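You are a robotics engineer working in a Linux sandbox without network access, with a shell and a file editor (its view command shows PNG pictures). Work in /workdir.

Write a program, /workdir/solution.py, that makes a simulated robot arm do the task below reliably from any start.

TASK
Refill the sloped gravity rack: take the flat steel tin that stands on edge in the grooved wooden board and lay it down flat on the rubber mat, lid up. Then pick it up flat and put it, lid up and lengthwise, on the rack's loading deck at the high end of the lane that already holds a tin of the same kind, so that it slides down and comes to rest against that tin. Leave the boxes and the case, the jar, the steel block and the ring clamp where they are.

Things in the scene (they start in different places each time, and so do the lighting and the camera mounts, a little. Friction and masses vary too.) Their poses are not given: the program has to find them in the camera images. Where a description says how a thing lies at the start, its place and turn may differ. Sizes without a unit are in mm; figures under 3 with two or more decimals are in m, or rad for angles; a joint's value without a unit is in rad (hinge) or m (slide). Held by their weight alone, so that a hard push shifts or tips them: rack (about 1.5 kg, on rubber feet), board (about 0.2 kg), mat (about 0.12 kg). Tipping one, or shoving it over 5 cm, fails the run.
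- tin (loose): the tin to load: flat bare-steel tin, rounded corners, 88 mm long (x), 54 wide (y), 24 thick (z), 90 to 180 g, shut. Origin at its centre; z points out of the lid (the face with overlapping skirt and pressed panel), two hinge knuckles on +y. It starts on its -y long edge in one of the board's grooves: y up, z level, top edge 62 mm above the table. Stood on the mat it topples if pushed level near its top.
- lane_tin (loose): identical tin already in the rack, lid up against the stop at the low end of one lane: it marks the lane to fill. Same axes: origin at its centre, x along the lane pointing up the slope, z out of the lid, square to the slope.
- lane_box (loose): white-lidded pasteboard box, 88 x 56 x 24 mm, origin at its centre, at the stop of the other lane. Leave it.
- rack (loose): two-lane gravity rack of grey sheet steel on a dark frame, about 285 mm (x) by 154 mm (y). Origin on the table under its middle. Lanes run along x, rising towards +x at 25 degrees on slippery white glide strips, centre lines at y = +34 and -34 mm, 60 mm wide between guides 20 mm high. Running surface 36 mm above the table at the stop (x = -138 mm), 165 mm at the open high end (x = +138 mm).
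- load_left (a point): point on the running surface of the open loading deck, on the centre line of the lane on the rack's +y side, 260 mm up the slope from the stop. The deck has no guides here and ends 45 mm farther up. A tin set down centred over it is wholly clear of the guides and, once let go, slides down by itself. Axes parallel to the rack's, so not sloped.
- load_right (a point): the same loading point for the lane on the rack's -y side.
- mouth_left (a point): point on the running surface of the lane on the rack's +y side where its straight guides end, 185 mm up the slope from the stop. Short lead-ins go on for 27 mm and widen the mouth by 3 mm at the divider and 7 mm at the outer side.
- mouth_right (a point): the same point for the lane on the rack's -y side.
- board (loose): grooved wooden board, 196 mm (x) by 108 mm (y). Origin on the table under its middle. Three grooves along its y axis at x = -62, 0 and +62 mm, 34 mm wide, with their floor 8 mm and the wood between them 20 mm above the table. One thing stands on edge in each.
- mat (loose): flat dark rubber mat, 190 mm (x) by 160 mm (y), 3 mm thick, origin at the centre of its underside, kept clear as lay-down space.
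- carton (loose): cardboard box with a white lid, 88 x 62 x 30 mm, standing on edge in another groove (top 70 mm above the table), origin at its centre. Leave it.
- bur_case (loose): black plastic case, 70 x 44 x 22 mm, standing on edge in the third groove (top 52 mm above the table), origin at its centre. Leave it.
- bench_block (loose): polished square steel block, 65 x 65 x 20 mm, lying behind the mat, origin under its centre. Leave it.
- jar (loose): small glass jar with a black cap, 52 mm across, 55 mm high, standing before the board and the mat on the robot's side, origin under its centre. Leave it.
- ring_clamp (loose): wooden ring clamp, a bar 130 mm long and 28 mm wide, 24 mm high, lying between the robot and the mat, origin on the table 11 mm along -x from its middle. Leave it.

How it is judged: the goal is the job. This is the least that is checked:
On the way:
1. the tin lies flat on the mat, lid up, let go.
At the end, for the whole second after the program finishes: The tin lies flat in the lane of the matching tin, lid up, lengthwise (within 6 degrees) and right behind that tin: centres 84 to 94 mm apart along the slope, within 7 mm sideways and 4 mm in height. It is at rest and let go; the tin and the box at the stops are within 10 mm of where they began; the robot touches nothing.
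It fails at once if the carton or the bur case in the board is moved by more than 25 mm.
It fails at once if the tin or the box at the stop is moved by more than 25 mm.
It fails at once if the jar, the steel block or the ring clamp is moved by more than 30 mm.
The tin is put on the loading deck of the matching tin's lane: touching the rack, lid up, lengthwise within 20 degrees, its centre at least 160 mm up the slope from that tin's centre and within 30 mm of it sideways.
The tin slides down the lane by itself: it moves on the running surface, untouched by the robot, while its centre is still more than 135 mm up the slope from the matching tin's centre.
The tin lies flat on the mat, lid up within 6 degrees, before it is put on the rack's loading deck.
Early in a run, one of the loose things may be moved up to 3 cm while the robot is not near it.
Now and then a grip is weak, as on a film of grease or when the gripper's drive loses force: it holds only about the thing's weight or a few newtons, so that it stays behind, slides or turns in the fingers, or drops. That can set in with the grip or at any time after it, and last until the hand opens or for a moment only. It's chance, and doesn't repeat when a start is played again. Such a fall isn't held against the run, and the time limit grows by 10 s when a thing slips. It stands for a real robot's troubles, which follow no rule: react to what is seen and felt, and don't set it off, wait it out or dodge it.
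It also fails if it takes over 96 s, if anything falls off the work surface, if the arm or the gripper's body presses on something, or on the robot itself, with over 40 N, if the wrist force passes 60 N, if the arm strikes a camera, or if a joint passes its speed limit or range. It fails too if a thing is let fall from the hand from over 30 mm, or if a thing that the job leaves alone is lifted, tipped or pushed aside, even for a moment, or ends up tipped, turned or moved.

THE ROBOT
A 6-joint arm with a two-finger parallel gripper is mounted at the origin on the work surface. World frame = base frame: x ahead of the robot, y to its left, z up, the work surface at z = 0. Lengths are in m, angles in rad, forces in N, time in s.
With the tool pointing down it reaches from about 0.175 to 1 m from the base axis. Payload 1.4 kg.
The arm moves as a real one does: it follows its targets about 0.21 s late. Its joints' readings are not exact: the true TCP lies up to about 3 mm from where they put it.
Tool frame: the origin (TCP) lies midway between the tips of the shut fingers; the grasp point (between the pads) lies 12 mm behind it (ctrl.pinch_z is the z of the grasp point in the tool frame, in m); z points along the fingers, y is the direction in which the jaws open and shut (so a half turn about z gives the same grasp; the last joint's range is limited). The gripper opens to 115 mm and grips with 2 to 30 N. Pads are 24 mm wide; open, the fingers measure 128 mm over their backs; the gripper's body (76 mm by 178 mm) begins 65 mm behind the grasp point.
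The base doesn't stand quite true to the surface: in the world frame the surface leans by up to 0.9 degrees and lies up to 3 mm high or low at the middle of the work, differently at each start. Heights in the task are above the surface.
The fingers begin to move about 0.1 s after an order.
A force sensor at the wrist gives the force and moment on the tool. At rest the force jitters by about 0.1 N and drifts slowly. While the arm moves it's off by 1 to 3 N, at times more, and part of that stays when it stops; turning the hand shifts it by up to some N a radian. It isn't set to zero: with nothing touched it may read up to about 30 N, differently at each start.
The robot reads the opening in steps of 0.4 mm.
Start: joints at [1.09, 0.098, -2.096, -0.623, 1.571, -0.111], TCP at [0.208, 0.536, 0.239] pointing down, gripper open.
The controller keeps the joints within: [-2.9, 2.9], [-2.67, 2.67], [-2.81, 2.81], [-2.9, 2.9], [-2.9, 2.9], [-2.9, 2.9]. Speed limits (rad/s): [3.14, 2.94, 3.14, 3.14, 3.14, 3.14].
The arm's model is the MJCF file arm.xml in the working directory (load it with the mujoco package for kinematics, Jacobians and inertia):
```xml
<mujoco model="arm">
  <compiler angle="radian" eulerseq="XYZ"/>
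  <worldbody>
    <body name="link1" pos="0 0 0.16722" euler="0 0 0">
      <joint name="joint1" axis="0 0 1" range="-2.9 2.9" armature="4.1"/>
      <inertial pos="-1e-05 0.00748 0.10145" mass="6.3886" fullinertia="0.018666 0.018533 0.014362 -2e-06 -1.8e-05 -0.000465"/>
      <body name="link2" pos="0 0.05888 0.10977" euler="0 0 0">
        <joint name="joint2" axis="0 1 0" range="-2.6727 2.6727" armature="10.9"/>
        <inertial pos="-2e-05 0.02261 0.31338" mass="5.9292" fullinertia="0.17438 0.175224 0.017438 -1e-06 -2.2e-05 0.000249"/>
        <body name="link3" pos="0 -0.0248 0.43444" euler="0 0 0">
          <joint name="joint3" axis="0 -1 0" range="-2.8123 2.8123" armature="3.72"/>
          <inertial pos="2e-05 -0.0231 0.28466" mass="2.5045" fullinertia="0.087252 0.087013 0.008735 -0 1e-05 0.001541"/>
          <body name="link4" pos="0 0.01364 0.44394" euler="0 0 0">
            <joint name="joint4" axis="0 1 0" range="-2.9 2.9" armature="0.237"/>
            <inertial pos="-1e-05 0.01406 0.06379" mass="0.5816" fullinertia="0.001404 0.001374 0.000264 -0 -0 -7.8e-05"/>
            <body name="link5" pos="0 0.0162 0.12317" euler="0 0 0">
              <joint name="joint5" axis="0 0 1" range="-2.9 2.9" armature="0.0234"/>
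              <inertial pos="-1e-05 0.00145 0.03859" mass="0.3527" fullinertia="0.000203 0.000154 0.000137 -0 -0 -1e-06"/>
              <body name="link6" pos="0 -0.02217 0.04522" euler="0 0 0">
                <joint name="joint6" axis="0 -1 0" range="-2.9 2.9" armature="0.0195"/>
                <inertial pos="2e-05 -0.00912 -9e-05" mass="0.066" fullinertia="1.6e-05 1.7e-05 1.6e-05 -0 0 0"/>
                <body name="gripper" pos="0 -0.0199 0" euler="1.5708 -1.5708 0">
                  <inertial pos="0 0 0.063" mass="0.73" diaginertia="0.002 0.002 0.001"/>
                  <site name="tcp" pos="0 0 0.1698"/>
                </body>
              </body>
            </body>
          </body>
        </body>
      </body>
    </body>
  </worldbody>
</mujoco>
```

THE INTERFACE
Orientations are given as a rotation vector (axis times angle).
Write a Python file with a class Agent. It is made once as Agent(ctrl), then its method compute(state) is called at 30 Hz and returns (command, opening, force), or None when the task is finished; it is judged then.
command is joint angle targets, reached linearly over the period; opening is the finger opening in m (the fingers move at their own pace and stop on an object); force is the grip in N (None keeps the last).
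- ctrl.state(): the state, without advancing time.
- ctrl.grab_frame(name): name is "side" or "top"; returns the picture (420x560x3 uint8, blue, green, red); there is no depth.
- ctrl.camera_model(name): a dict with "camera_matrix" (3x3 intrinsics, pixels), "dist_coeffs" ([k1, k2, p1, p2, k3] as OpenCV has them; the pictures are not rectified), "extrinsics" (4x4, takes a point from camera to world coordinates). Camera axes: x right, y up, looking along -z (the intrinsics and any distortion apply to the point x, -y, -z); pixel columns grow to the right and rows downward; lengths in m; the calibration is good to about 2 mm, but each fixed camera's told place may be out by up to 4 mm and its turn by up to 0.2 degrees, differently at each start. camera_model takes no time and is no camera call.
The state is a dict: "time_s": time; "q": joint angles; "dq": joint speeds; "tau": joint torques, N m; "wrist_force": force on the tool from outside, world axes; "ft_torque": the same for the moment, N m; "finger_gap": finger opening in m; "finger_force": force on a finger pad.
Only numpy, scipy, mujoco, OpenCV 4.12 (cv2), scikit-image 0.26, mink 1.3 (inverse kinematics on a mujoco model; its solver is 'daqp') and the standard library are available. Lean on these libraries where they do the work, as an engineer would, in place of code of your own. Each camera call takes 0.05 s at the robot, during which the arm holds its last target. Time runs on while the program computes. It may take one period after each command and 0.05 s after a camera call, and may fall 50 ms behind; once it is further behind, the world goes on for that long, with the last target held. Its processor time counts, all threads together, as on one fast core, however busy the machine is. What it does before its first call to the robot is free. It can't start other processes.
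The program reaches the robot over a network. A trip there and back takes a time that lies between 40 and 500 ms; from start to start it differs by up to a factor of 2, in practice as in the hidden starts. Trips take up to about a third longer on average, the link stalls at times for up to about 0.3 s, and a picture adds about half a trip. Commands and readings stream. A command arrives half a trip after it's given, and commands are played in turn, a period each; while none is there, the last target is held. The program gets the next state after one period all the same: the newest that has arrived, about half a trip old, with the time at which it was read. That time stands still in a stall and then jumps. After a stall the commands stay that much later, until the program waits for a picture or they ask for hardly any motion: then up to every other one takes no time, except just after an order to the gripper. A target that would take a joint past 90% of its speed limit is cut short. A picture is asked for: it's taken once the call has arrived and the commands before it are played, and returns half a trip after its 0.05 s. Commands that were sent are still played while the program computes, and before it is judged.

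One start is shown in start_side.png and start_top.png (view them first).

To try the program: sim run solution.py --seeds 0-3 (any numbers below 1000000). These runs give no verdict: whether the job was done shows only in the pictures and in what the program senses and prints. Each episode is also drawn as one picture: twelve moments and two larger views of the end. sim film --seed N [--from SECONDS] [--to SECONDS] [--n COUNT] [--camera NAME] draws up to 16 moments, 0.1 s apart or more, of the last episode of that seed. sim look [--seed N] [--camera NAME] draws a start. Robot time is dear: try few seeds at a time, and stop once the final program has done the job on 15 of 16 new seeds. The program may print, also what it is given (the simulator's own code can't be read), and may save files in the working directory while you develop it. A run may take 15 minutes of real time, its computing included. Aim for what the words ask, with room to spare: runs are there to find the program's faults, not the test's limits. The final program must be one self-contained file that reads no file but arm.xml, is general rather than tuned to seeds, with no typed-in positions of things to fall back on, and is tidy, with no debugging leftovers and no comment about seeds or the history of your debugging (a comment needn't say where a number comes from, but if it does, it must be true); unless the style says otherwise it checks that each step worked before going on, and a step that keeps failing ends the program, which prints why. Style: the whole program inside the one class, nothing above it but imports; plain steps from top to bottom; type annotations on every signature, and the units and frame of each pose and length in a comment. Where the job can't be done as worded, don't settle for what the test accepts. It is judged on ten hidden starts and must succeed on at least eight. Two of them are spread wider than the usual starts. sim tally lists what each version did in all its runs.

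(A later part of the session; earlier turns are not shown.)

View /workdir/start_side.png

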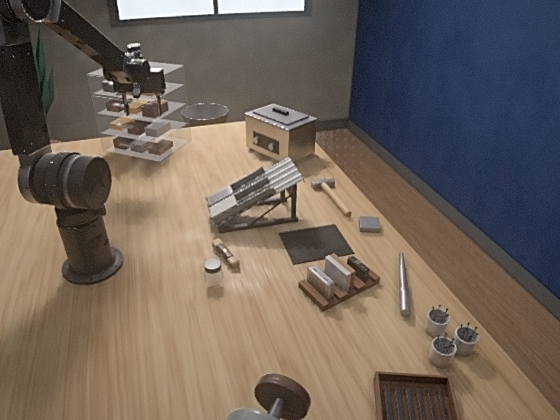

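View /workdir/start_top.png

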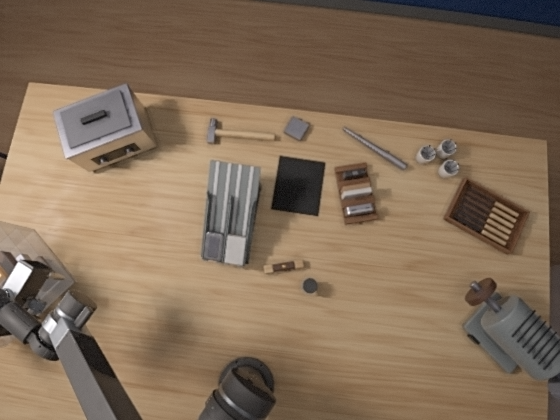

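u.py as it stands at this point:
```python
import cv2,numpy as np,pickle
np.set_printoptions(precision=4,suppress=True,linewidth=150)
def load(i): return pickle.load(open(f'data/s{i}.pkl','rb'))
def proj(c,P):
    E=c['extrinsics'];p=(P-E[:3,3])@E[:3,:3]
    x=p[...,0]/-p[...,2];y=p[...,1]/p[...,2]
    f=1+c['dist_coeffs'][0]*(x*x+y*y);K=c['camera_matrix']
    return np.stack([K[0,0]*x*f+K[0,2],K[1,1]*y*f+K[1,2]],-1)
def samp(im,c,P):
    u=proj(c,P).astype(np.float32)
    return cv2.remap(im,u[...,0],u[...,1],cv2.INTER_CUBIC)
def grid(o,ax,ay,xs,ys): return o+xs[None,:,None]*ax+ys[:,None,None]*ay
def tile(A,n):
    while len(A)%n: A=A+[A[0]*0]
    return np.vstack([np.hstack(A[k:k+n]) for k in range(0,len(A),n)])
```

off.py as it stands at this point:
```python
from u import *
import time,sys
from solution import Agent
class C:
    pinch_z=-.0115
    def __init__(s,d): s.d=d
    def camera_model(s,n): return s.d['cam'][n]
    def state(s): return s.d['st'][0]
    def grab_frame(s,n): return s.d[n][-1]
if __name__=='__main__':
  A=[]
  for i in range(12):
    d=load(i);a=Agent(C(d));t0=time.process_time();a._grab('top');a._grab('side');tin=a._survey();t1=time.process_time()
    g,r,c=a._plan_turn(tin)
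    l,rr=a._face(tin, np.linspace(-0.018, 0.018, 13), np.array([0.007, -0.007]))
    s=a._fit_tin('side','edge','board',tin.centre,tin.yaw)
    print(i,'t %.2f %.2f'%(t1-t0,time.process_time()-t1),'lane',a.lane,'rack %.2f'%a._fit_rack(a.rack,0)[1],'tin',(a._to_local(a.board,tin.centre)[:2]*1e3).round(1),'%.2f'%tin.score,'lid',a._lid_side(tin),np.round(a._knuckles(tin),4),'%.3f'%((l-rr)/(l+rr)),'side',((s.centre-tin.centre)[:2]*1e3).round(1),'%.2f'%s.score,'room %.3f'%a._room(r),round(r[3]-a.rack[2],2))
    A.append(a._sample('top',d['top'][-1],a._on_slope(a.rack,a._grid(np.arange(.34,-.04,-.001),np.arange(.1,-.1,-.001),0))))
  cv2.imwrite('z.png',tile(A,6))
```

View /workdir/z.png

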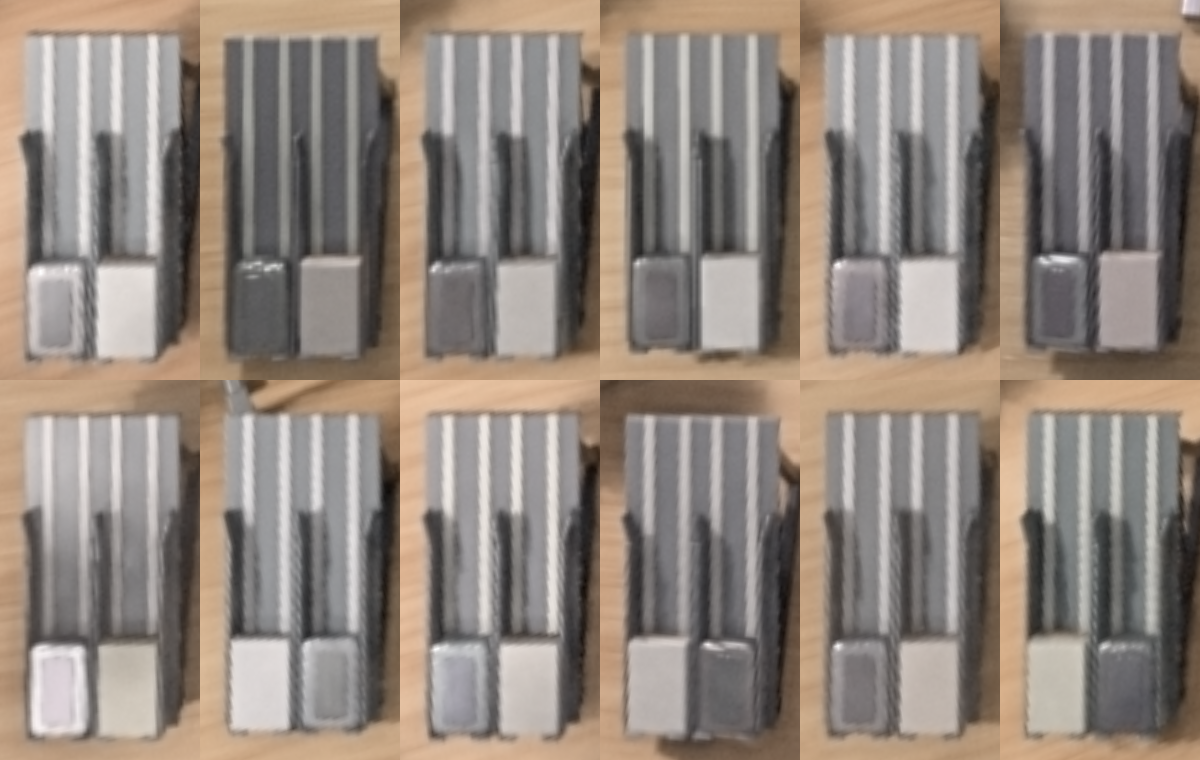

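```bash
cd /workdir; mkdir -p log; cat > tail.py <<'E'

import pickle as _pk
_Base = Agent
class _Ctl:
    def __init__(s,c,L): s.c=c; s.L=L; s.pinch_z=c.pinch_z
    def state(s): return s.c.state()
    def camera_model(s,n): return s.c.camera_model(n)
    def grab_frame(s,n):
        f=s.c.grab_frame(n); s.L['fr'].append((n,len(s.L['st']),f)); return f
class Agent(_Base):
    def __init__(s,c):
        s.L={'fr':[],'st':[],'touch':[],'cam':{k:c.camera_model(k) for k in('top','side')},'exp':[]}
        super().__init__(_Ctl(c,s.L))
    def _touch(s,d,l,*a,**k):
        i=len(s.L['st']);p=s.pose.copy()
        r=yield from super()._touch(d,l,*a,**k)
        s.L['touch'].append((i,len(s.L['st']),d))
        F=[-d@x['wrist_force'] for x in s.L['st'][i+15:]]
        print('   touch',r,'depth %.1f of %.0f'%(1e3*(s.pose-p)[:3]@d,l*1e3),'peak %.1f'%(max(F)-F[0]),'gap %.1f'%(1e3*s.state['finger_gap']),'ff %.1f'%s.state['finger_force'])
        return r
    def _find_tin_again(s):
        sh=s.shift['top'].copy(); s.L['exp'].append((s.expected,s.jaw_axis))
        t=super()._find_tin_again()
        al=np.linspace(-0.025, 0.025, 11)
        print('   tin',t.stance,t.support,((s._to_slope(t.centre) if t.support=='rack' else t.centre-s.expected)*1e3).round(1),'yaw %.1f'%np.degrees(t.yaw-s.rack[2]),'score %.2f'%t.score,'cal',((s.shift['top']-sh)*1e3).round(1)[:2],'rim %.3f'%(s._face(t,al,np.array([-0.022, -0.020, 0.020, 0.022])).mean()/s._face(t,al,np.linspace(-0.014, 0.014, 8)).mean()))
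        return t
    def compute(s,st):
        try: r=super().compute(st)
        except Exception:
            import traceback; print(traceback.format_exc()); r=None
        s.L['st'].append(dict(st,cq=s.q.copy(),pose=s.pose.copy(),op=s.opening))
        if r is None or len(s.L['st'])==2000:
            f='log/%d.pkl'%int(abs(s.L['cam']['top']['extrinsics'][0][3])*1e7)
            _pk.dump(s.L,open(f,'wb')); print('LOG',f)
        return r
E
cat > go.sh <<'E'
#!/bin/bash
cat solution.py tail.py $2 > dev.py
sim run dev.py --seeds $1 | tee out.txt | grep -v 'LOG\|printed:' | sed 's/(forces smoothed.*limit)//'
awk '/^seed [0-9]+:/{s=$2+0} /LOG/{print $2, "log/s" s ".pkl"}' out.txt | uniq | while read a b; do mv $a $b; done
E
chmod +x go.sh; time ./go.sh 3
```

```text
seed 3: ran (41.52 s, 1.02 s of it while the program computed)
  peaks : {'wrist_N': 36.91, 'joint_speed': 0.59}
    2.8 s: turn the tin lid up onto the mat
       touch True depth 12.6 of 30 peak 12.8 gap 87.8 ff 20.0
       tin flat mat [-3.4  0.1 -0. ] yaw 90.0 score 0.36 cal [-0.  -0.8] rim 1.132
    18.8 s: load the tin into its lane
       touch True depth 12.3 of 22 peak 20.6 gap 89.8 ff 11.1
       touch True depth 14.0 of 32 peak 18.2 gap 54.1 ff 20.0
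       tin flat rack [152.  34.  12.] yaw 0.0 score 0.59 cal [0. 0.] rim 1.098
    38.8 s: bring the tin to the mat
    Gave up: the tin lies between the guides, where no finger fits, and not behind the matching tin.
seed 3 drawn, picture: /workdir/pics/film_13_3.png
1 run

real	0m41.033s
user	0m0.050s
sys	0m0.012s
```

View /workdir/pics/film_13_3.png

```bash
cd /workdir; cat > v.py <<'E'
from u import *
import sys
L=pickle.load(open(f'log/s{sys.argv[1]}.pkl','rb'))
cv2.imwrite('z.png',tile([cv2.resize(f[110:370,130:420],None,fx=1.7,fy=1.7,interpolation=cv2.INTER_CUBIC) for n,i,f in L['fr']],4))
E
python v.py 3
cat > t.py <<'E'
from off import *
L=pickle.load(open(f'log/s{sys.argv[1]}.pkl','rb'));a=Agent(C(L))
for i,j,d in L['touch']:
    p0=L['st'][i]['pose'][:3];print()
    for k in list(range(i,j-24,4))+list(range(j-24,j+10,1))+list(range(j+10,j+30,4)):
        s=L['st'][k];print('%.2f c%.1f m%.1f F%.1f'%(s['time_s'],1e3*d@(s['pose'][:3]-p0),1e3*d@(a._pose_of(s['q'])[:3]-p0),-d@s['wrist_force']),end=' | ')
E
python t.py 3; sim film --seed 3 --from 6 --to 15 --n 12
```

View /workdir/z.png

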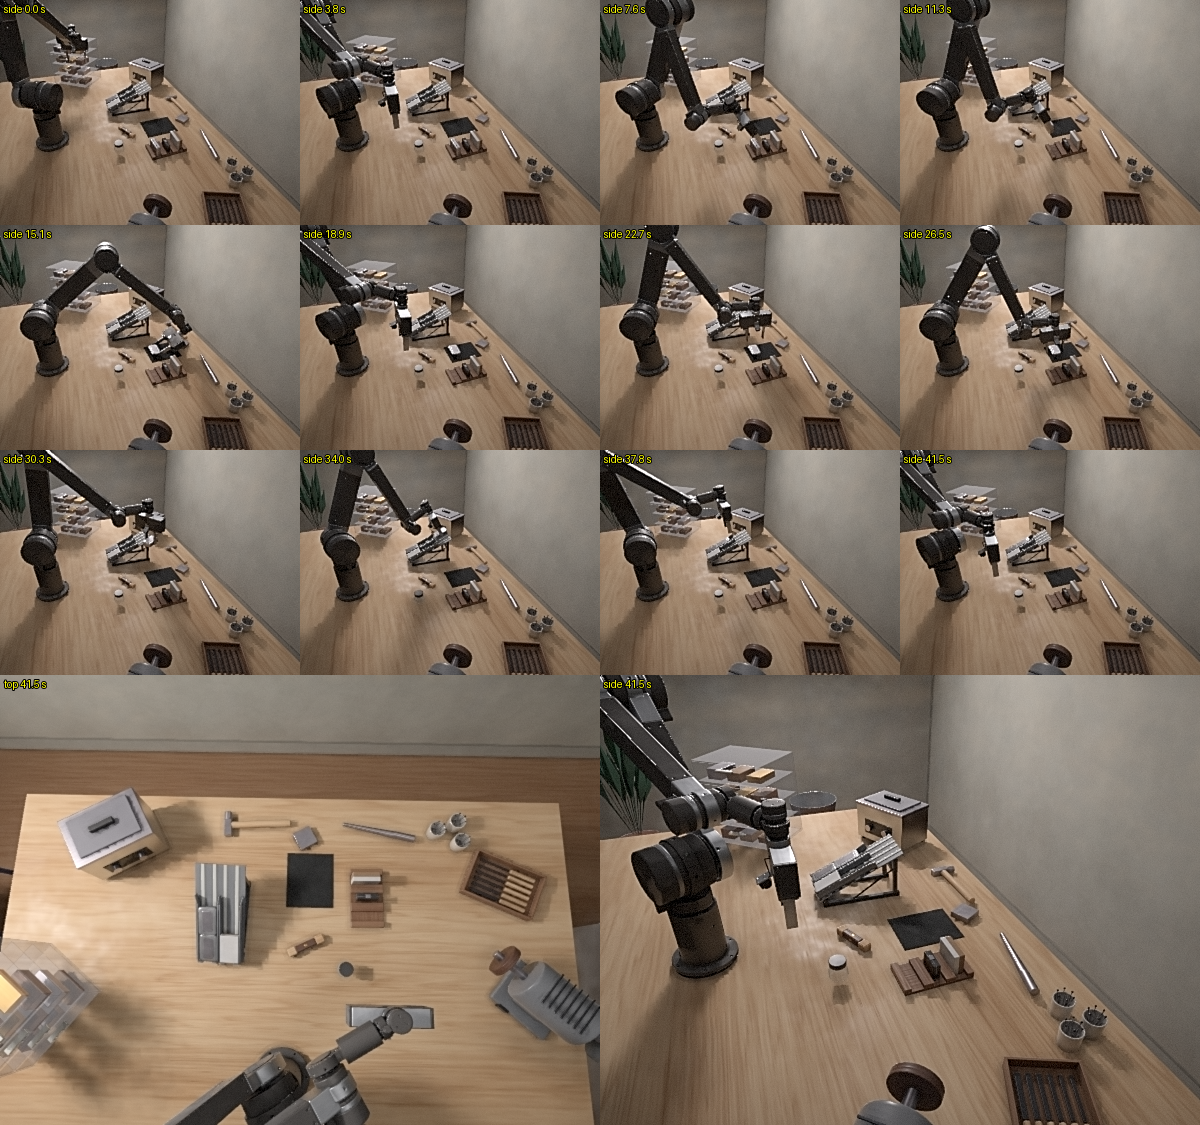

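```text

12.34 c0.0 m-54.9 F-1.3 | 12.46 c0.0 m-42.6 F-2.7 | 12.60 c0.0 m-24.4 F-1.9 | 12.74 c0.0 m-6.7 F-3.1 | 12.89 c0.0 m-0.3 F-2.9 | 12.98 c0.0 m-1.2 F-2.3 | 13.12 c0.0 m-2.0 F-2.0 | 13.29 c0.0 m-0.8 F-2.4 | 13.43 c1.3 m-0.2 F-2.1 | 13.55 c2.7 m-0.1 F-2.2 | 13.69 c4.0 m-0.1 F-2.2 | 13.77 c5.3 m-0.0 F-2.2 | 13.94 c6.1 m0.5 F-2.1 | 14.08 c7.4 m1.9 F-2.1 | 14.23 c8.7 m3.4 F-2.3 | 14.36 c10.1 m4.6 F-2.1 | 14.48 c11.4 m5.8 F-2.4 | 14.62 c12.6 m7.0 F-2.3 | 14.69 c13.2 m7.6 F-2.4 | 14.72 c13.5 m7.8 F-2.0 | 14.76 c13.7 m8.1 F-2.2 | 14.79 c14.0 m8.4 F-2.3 | 14.82 c14.3 m8.7 F-2.1 | 14.86 c14.6 m9.0 F-2.0 | 14.89 c14.8 m9.2 F-2.0 | 14.93 c15.1 m9.5 F-2.2 | 14.93 c15.2 m9.6 F-2.0 | 14.93 c15.2 m9.6 F-2.0 | 14.93 c15.2 m9.6 F-2.0 | 14.93 c15.2 m9.6 F-2.0 | 14.93 c15.2 m9.6 F-2.0 | 14.93 c15.2 m9.6 F-2.0 | 15.16 c15.5 m11.7 F-1.6 | 15.19 c15.9 m12.0 F-1.9 | 15.21 c12.6 m12.1 F2.9 | 15.24 c12.6 m12.1 F6.7 | 15.28 c12.6 m12.1 F5.9 | 15.32 c12.6 m12.1 F6.8 | 15.35 c12.6 m12.1 F7.9 | 15.39 c12.6 m12.1 F8.6 | 15.43 c12.6 m12.2 F8.9 | 15.45 c12.6 m12.2 F9.7 | 15.45 c12.6 m12.2 F9.7 | 15.47 c12.6 m12.2 F10.1 | 15.50 c12.6 m12.2 F11.2 | 15.53 c12.6 m12.2 F12.3 | 15.62 c12.6 m12.2 F15.4 | 15.65 c12.6 m12.2 F15.9 | 15.68 c12.6 m12.2 F16.6 | 15.72 c12.6 m12.3 F17.4 | 15.76 c12.6 m12.2 F16.4 | 15.79 c12.6 m12.2 F15.8 | 15.81 c12.6 m12.2 F15.6 | 15.96 c12.6 m12.2 F10.2 | 16.10 c12.6 m12.7 F-1.1 | 16.23 c12.6 m12.8 F-0.3 | 16.36 c12.6 m13.0 F-0.4 | 
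23.18 c0.0 m-40.3 F0.8 | 23.32 c0.0 m-23.3 F0.7 | 23.42 c0.0 m-12.8 F-0.1 | 23.57 c0.0 m-2.8 F-0.4 | 23.68 c0.0 m-1.2 F0.1 | 23.82 c0.0 m-1.3 F0.5 | 23.93 c1.3 m-1.1 F0.7 | 24.08 c2.7 m-0.5 F0.4 | 24.21 c4.0 m-0.2 F0.4 | 24.38 c5.3 m-0.1 F0.4 | 24.49 c6.7 m0.4 F0.6 | 24.64 c8.0 m1.9 F0.5 | 24.77 c9.3 m3.3 F0.4 | 24.91 c10.7 m4.5 F0.2 | 25.02 c12.0 m5.7 F0.5 | 25.06 c12.3 m6.0 F0.5 | 25.11 c12.7 m6.5 F0.4 | 25.14 c13.0 m6.8 F0.4 | 25.17 c13.3 m7.1 F0.3 | 25.20 c13.7 m7.4 F0.6 | 25.23 c14.0 m7.7 F0.1 | 25.27 c14.3 m8.1 F0.1 | 25.30 c14.7 m8.4 F0.4 | 25.32 c15.0 m8.6 F0.7 | 25.36 c15.3 m9.0 F0.4 | 25.39 c15.6 m9.3 F0.4 | 25.45 c16.0 m9.9 F0.6 | 25.48 c16.3 m10.2 F0.5 | 25.49 c16.6 m10.3 F0.2 | 25.52 c17.0 m10.6 F0.2 | 25.56 c17.3 m11.0 F0.2 | 25.59 c12.3 m11.2 F4.4 | 25.62 c12.3 m11.4 F10.6 | 25.66 c12.3 m11.4 F11.0 | 25.71 c12.3 m11.5 F13.8 | 25.74 c12.3 m11.6 F15.7 | 25.78 c12.3 m11.7 F18.0 | 25.82 c12.3 m11.7 F19.4 | 25.83 c12.3 m11.8 F20.7 | 25.87 c12.3 m11.8 F22.4 | 25.90 c12.3 m11.9 F24.4 | 25.92 c12.2 m11.9 F25.2 | 25.94 c12.0 m12.0 F26.1 | 25.98 c11.8 m12.1 F27.6 | 26.04 c11.4 m12.2 F31.6 | 26.07 c11.0 m12.2 F32.2 | 26.11 c10.6 m12.2 F29.5 | 26.14 c10.2 m12.1 F24.3 | 26.18 c9.8 m12.0 F18.5 | 26.19 c9.6 m11.9 F15.6 | 26.34 c9.3 m11.6 F5.3 | 26.48 c9.3 m11.5 F4.1 | 26.62 c9.3 m11.3 F2.5 | 26.74 c9.3 m11.0 F0.1 | 
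31.31 c0.0 m-45.4 F-2.9 | 31.43 c0.0 m-41.1 F-2.8 | 31.57 c0.0 m-25.8 F-2.2 | 31.70 c0.0 m-10.6 F-3.3 | 31.84 c0.0 m-2.8 F-3.8 | 31.97 c0.0 m-1.9 F-3.3 | 32.07 c0.0 m-1.8 F-3.2 | 32.25 c0.3 m-0.8 F-3.2 | 32.38 c1.7 m-0.3 F-3.0 | 32.50 c3.0 m-0.1 F-3.0 | 32.64 c4.3 m-0.1 F-2.9 | 32.77 c5.7 m0.1 F-2.6 | 32.92 c6.6 m1.2 F-2.5 | 33.04 c8.0 m2.4 F-2.9 | 33.17 c9.2 m3.6 F-2.8 | 33.27 c10.5 m4.7 F-2.7 | 33.44 c11.8 m6.0 F-3.2 | 33.55 c12.7 m6.9 F-2.8 | 33.69 c14.1 m8.3 F-3.2 | 33.77 c14.7 m9.1 F-3.2 | 33.81 c15.1 m9.5 F-3.1 | 33.83 c15.4 m9.6 F-3.0 | 33.86 c15.7 m9.9 F-2.9 | 33.89 c16.0 m10.2 F-3.0 | 33.94 c16.3 m10.6 F-3.0 | 33.98 c16.6 m10.9 F-2.9 | 34.02 c17.0 m11.2 F-2.9 | 34.05 c17.3 m11.5 F-2.9 | 34.08 c17.6 m11.8 F-3.2 | 34.11 c17.9 m12.1 F-2.9 | 34.14 c18.2 m12.4 F-3.1 | 34.16 c18.4 m12.6 F-3.1 | 34.16 c18.4 m12.6 F-3.1 | 34.19 c18.7 m12.9 F-2.9 | 34.23 c19.0 m13.2 F-0.9 | 34.30 c14.0 m13.4 F2.7 | 34.34 c14.0 m13.5 F5.7 | 34.38 c14.0 m13.5 F8.4 | 34.41 c14.0 m13.6 F9.8 | 34.44 c14.0 m13.6 F11.7 | 34.48 c14.0 m13.6 F12.8 | 34.50 c14.0 m13.7 F14.1 | 34.52 c14.0 m13.7 F14.9 | 34.55 c14.0 m13.7 F15.7 | 34.58 c14.0 m13.9 F15.2 | 34.62 c14.0 m14.1 F16.8 | 34.65 c14.0 m14.2 F19.8 | 34.71 c14.0 m14.2 F23.4 | 34.74 c14.0 m14.2 F24.6 | 34.77 c14.0 m14.2 F23.1 | 34.80 c14.0 m14.1 F19.3 | 34.83 c14.0 m14.1 F12.7 | 34.87 c14.0 m14.0 F6.9 | 34.90 c14.0 m13.9 F4.5 | 35.03 c14.0 m13.8 F2.6 | 35.17 c14.0 m14.9 F-1.4 | 35.31 c14.0 m14.6 F-1.0 | 35.41 c14.0 m14.3 F-1.2 | picture: /workdir/pics/part_0_3.png
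```

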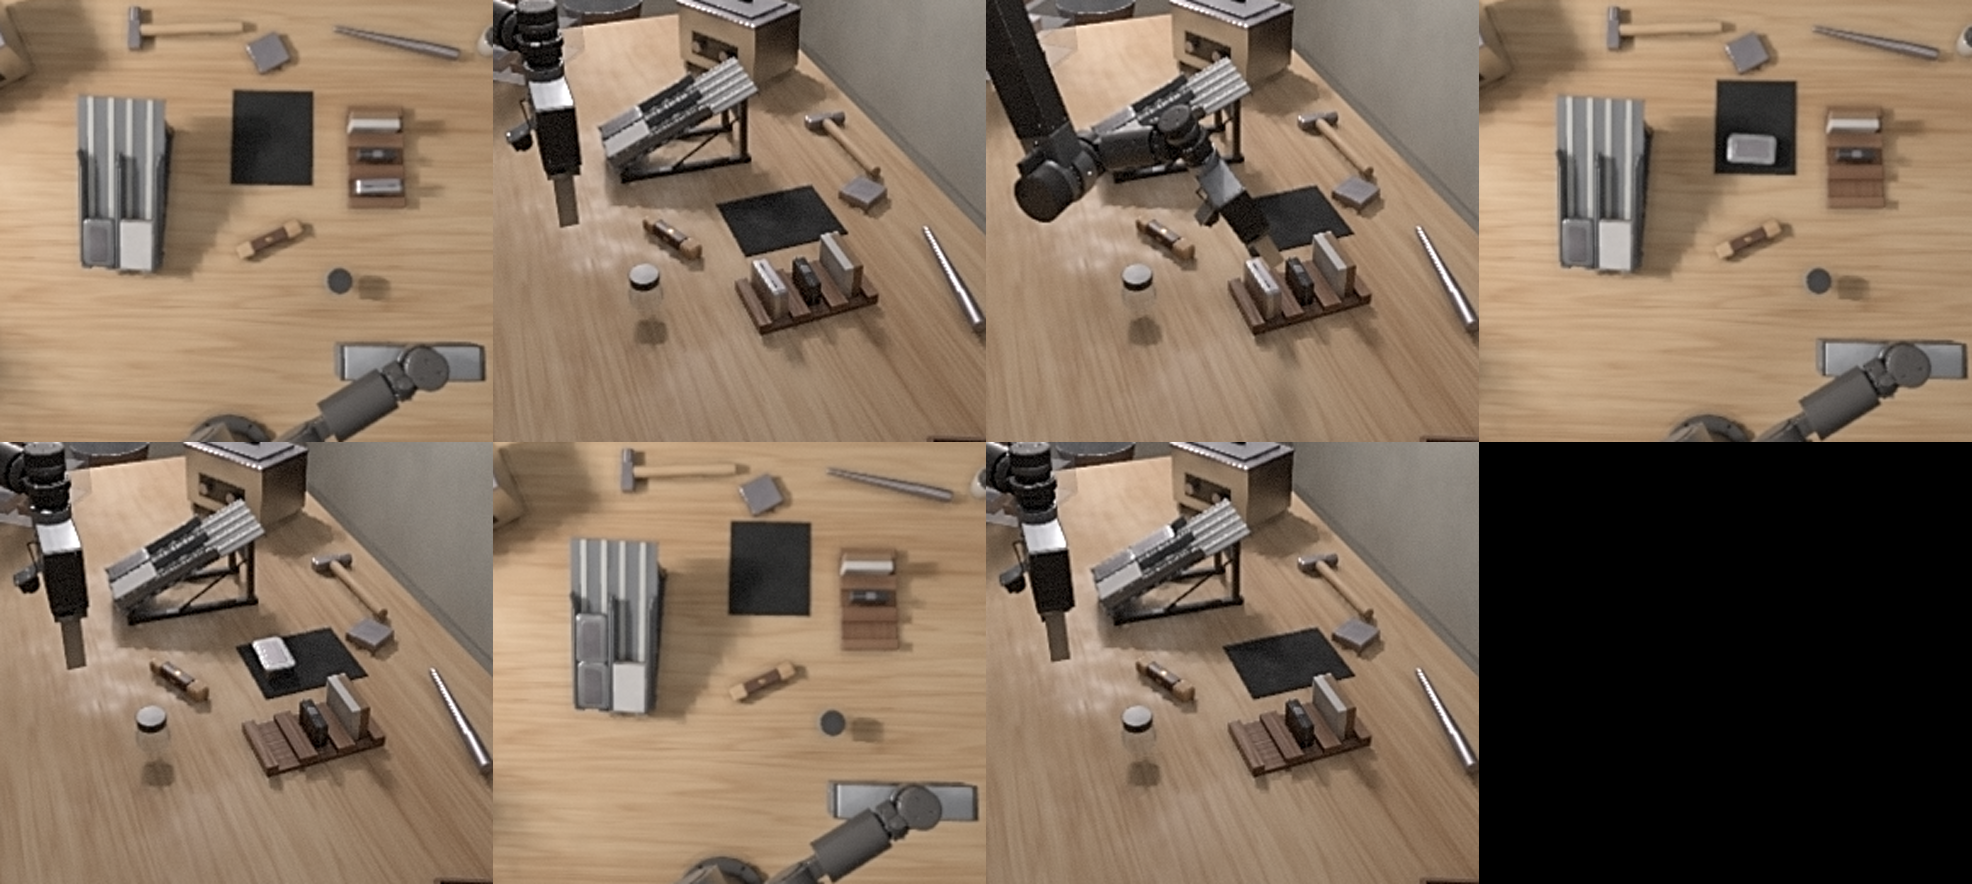

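View /workdir/pics/part_0_3.png

```bash
cd /workdir; python - <<'E'
from off import *
L=pickle.load(open('log/s3.pkl','rb'));a=Agent(C(L));A=[]
for k in (1,2):
    n,i,f=L['fr'][k];p=L['st'][i]['pose'];R=a._hand_axes(p)
    g=a._grid(np.arange(-.25,.03,.0004),np.arange(-.12,.1,.0004),0)
    im=a._sample('side',(255*(f/255)**.6).astype(np.uint8),p[:3]+g[...,[1,2,0]]@R.T).copy()
    for x in range(0,550,50): im[::6,x]=(0,255,0) if x!=300 else (0,0,255)
    for y in range(25,700,50): im[y,::6]=(0,255,0) if y!=625 else (0,0,255)
    A.append(im)
cv2.imwrite('z.png',np.hstack(A))
E
```

View /workdir/z.png

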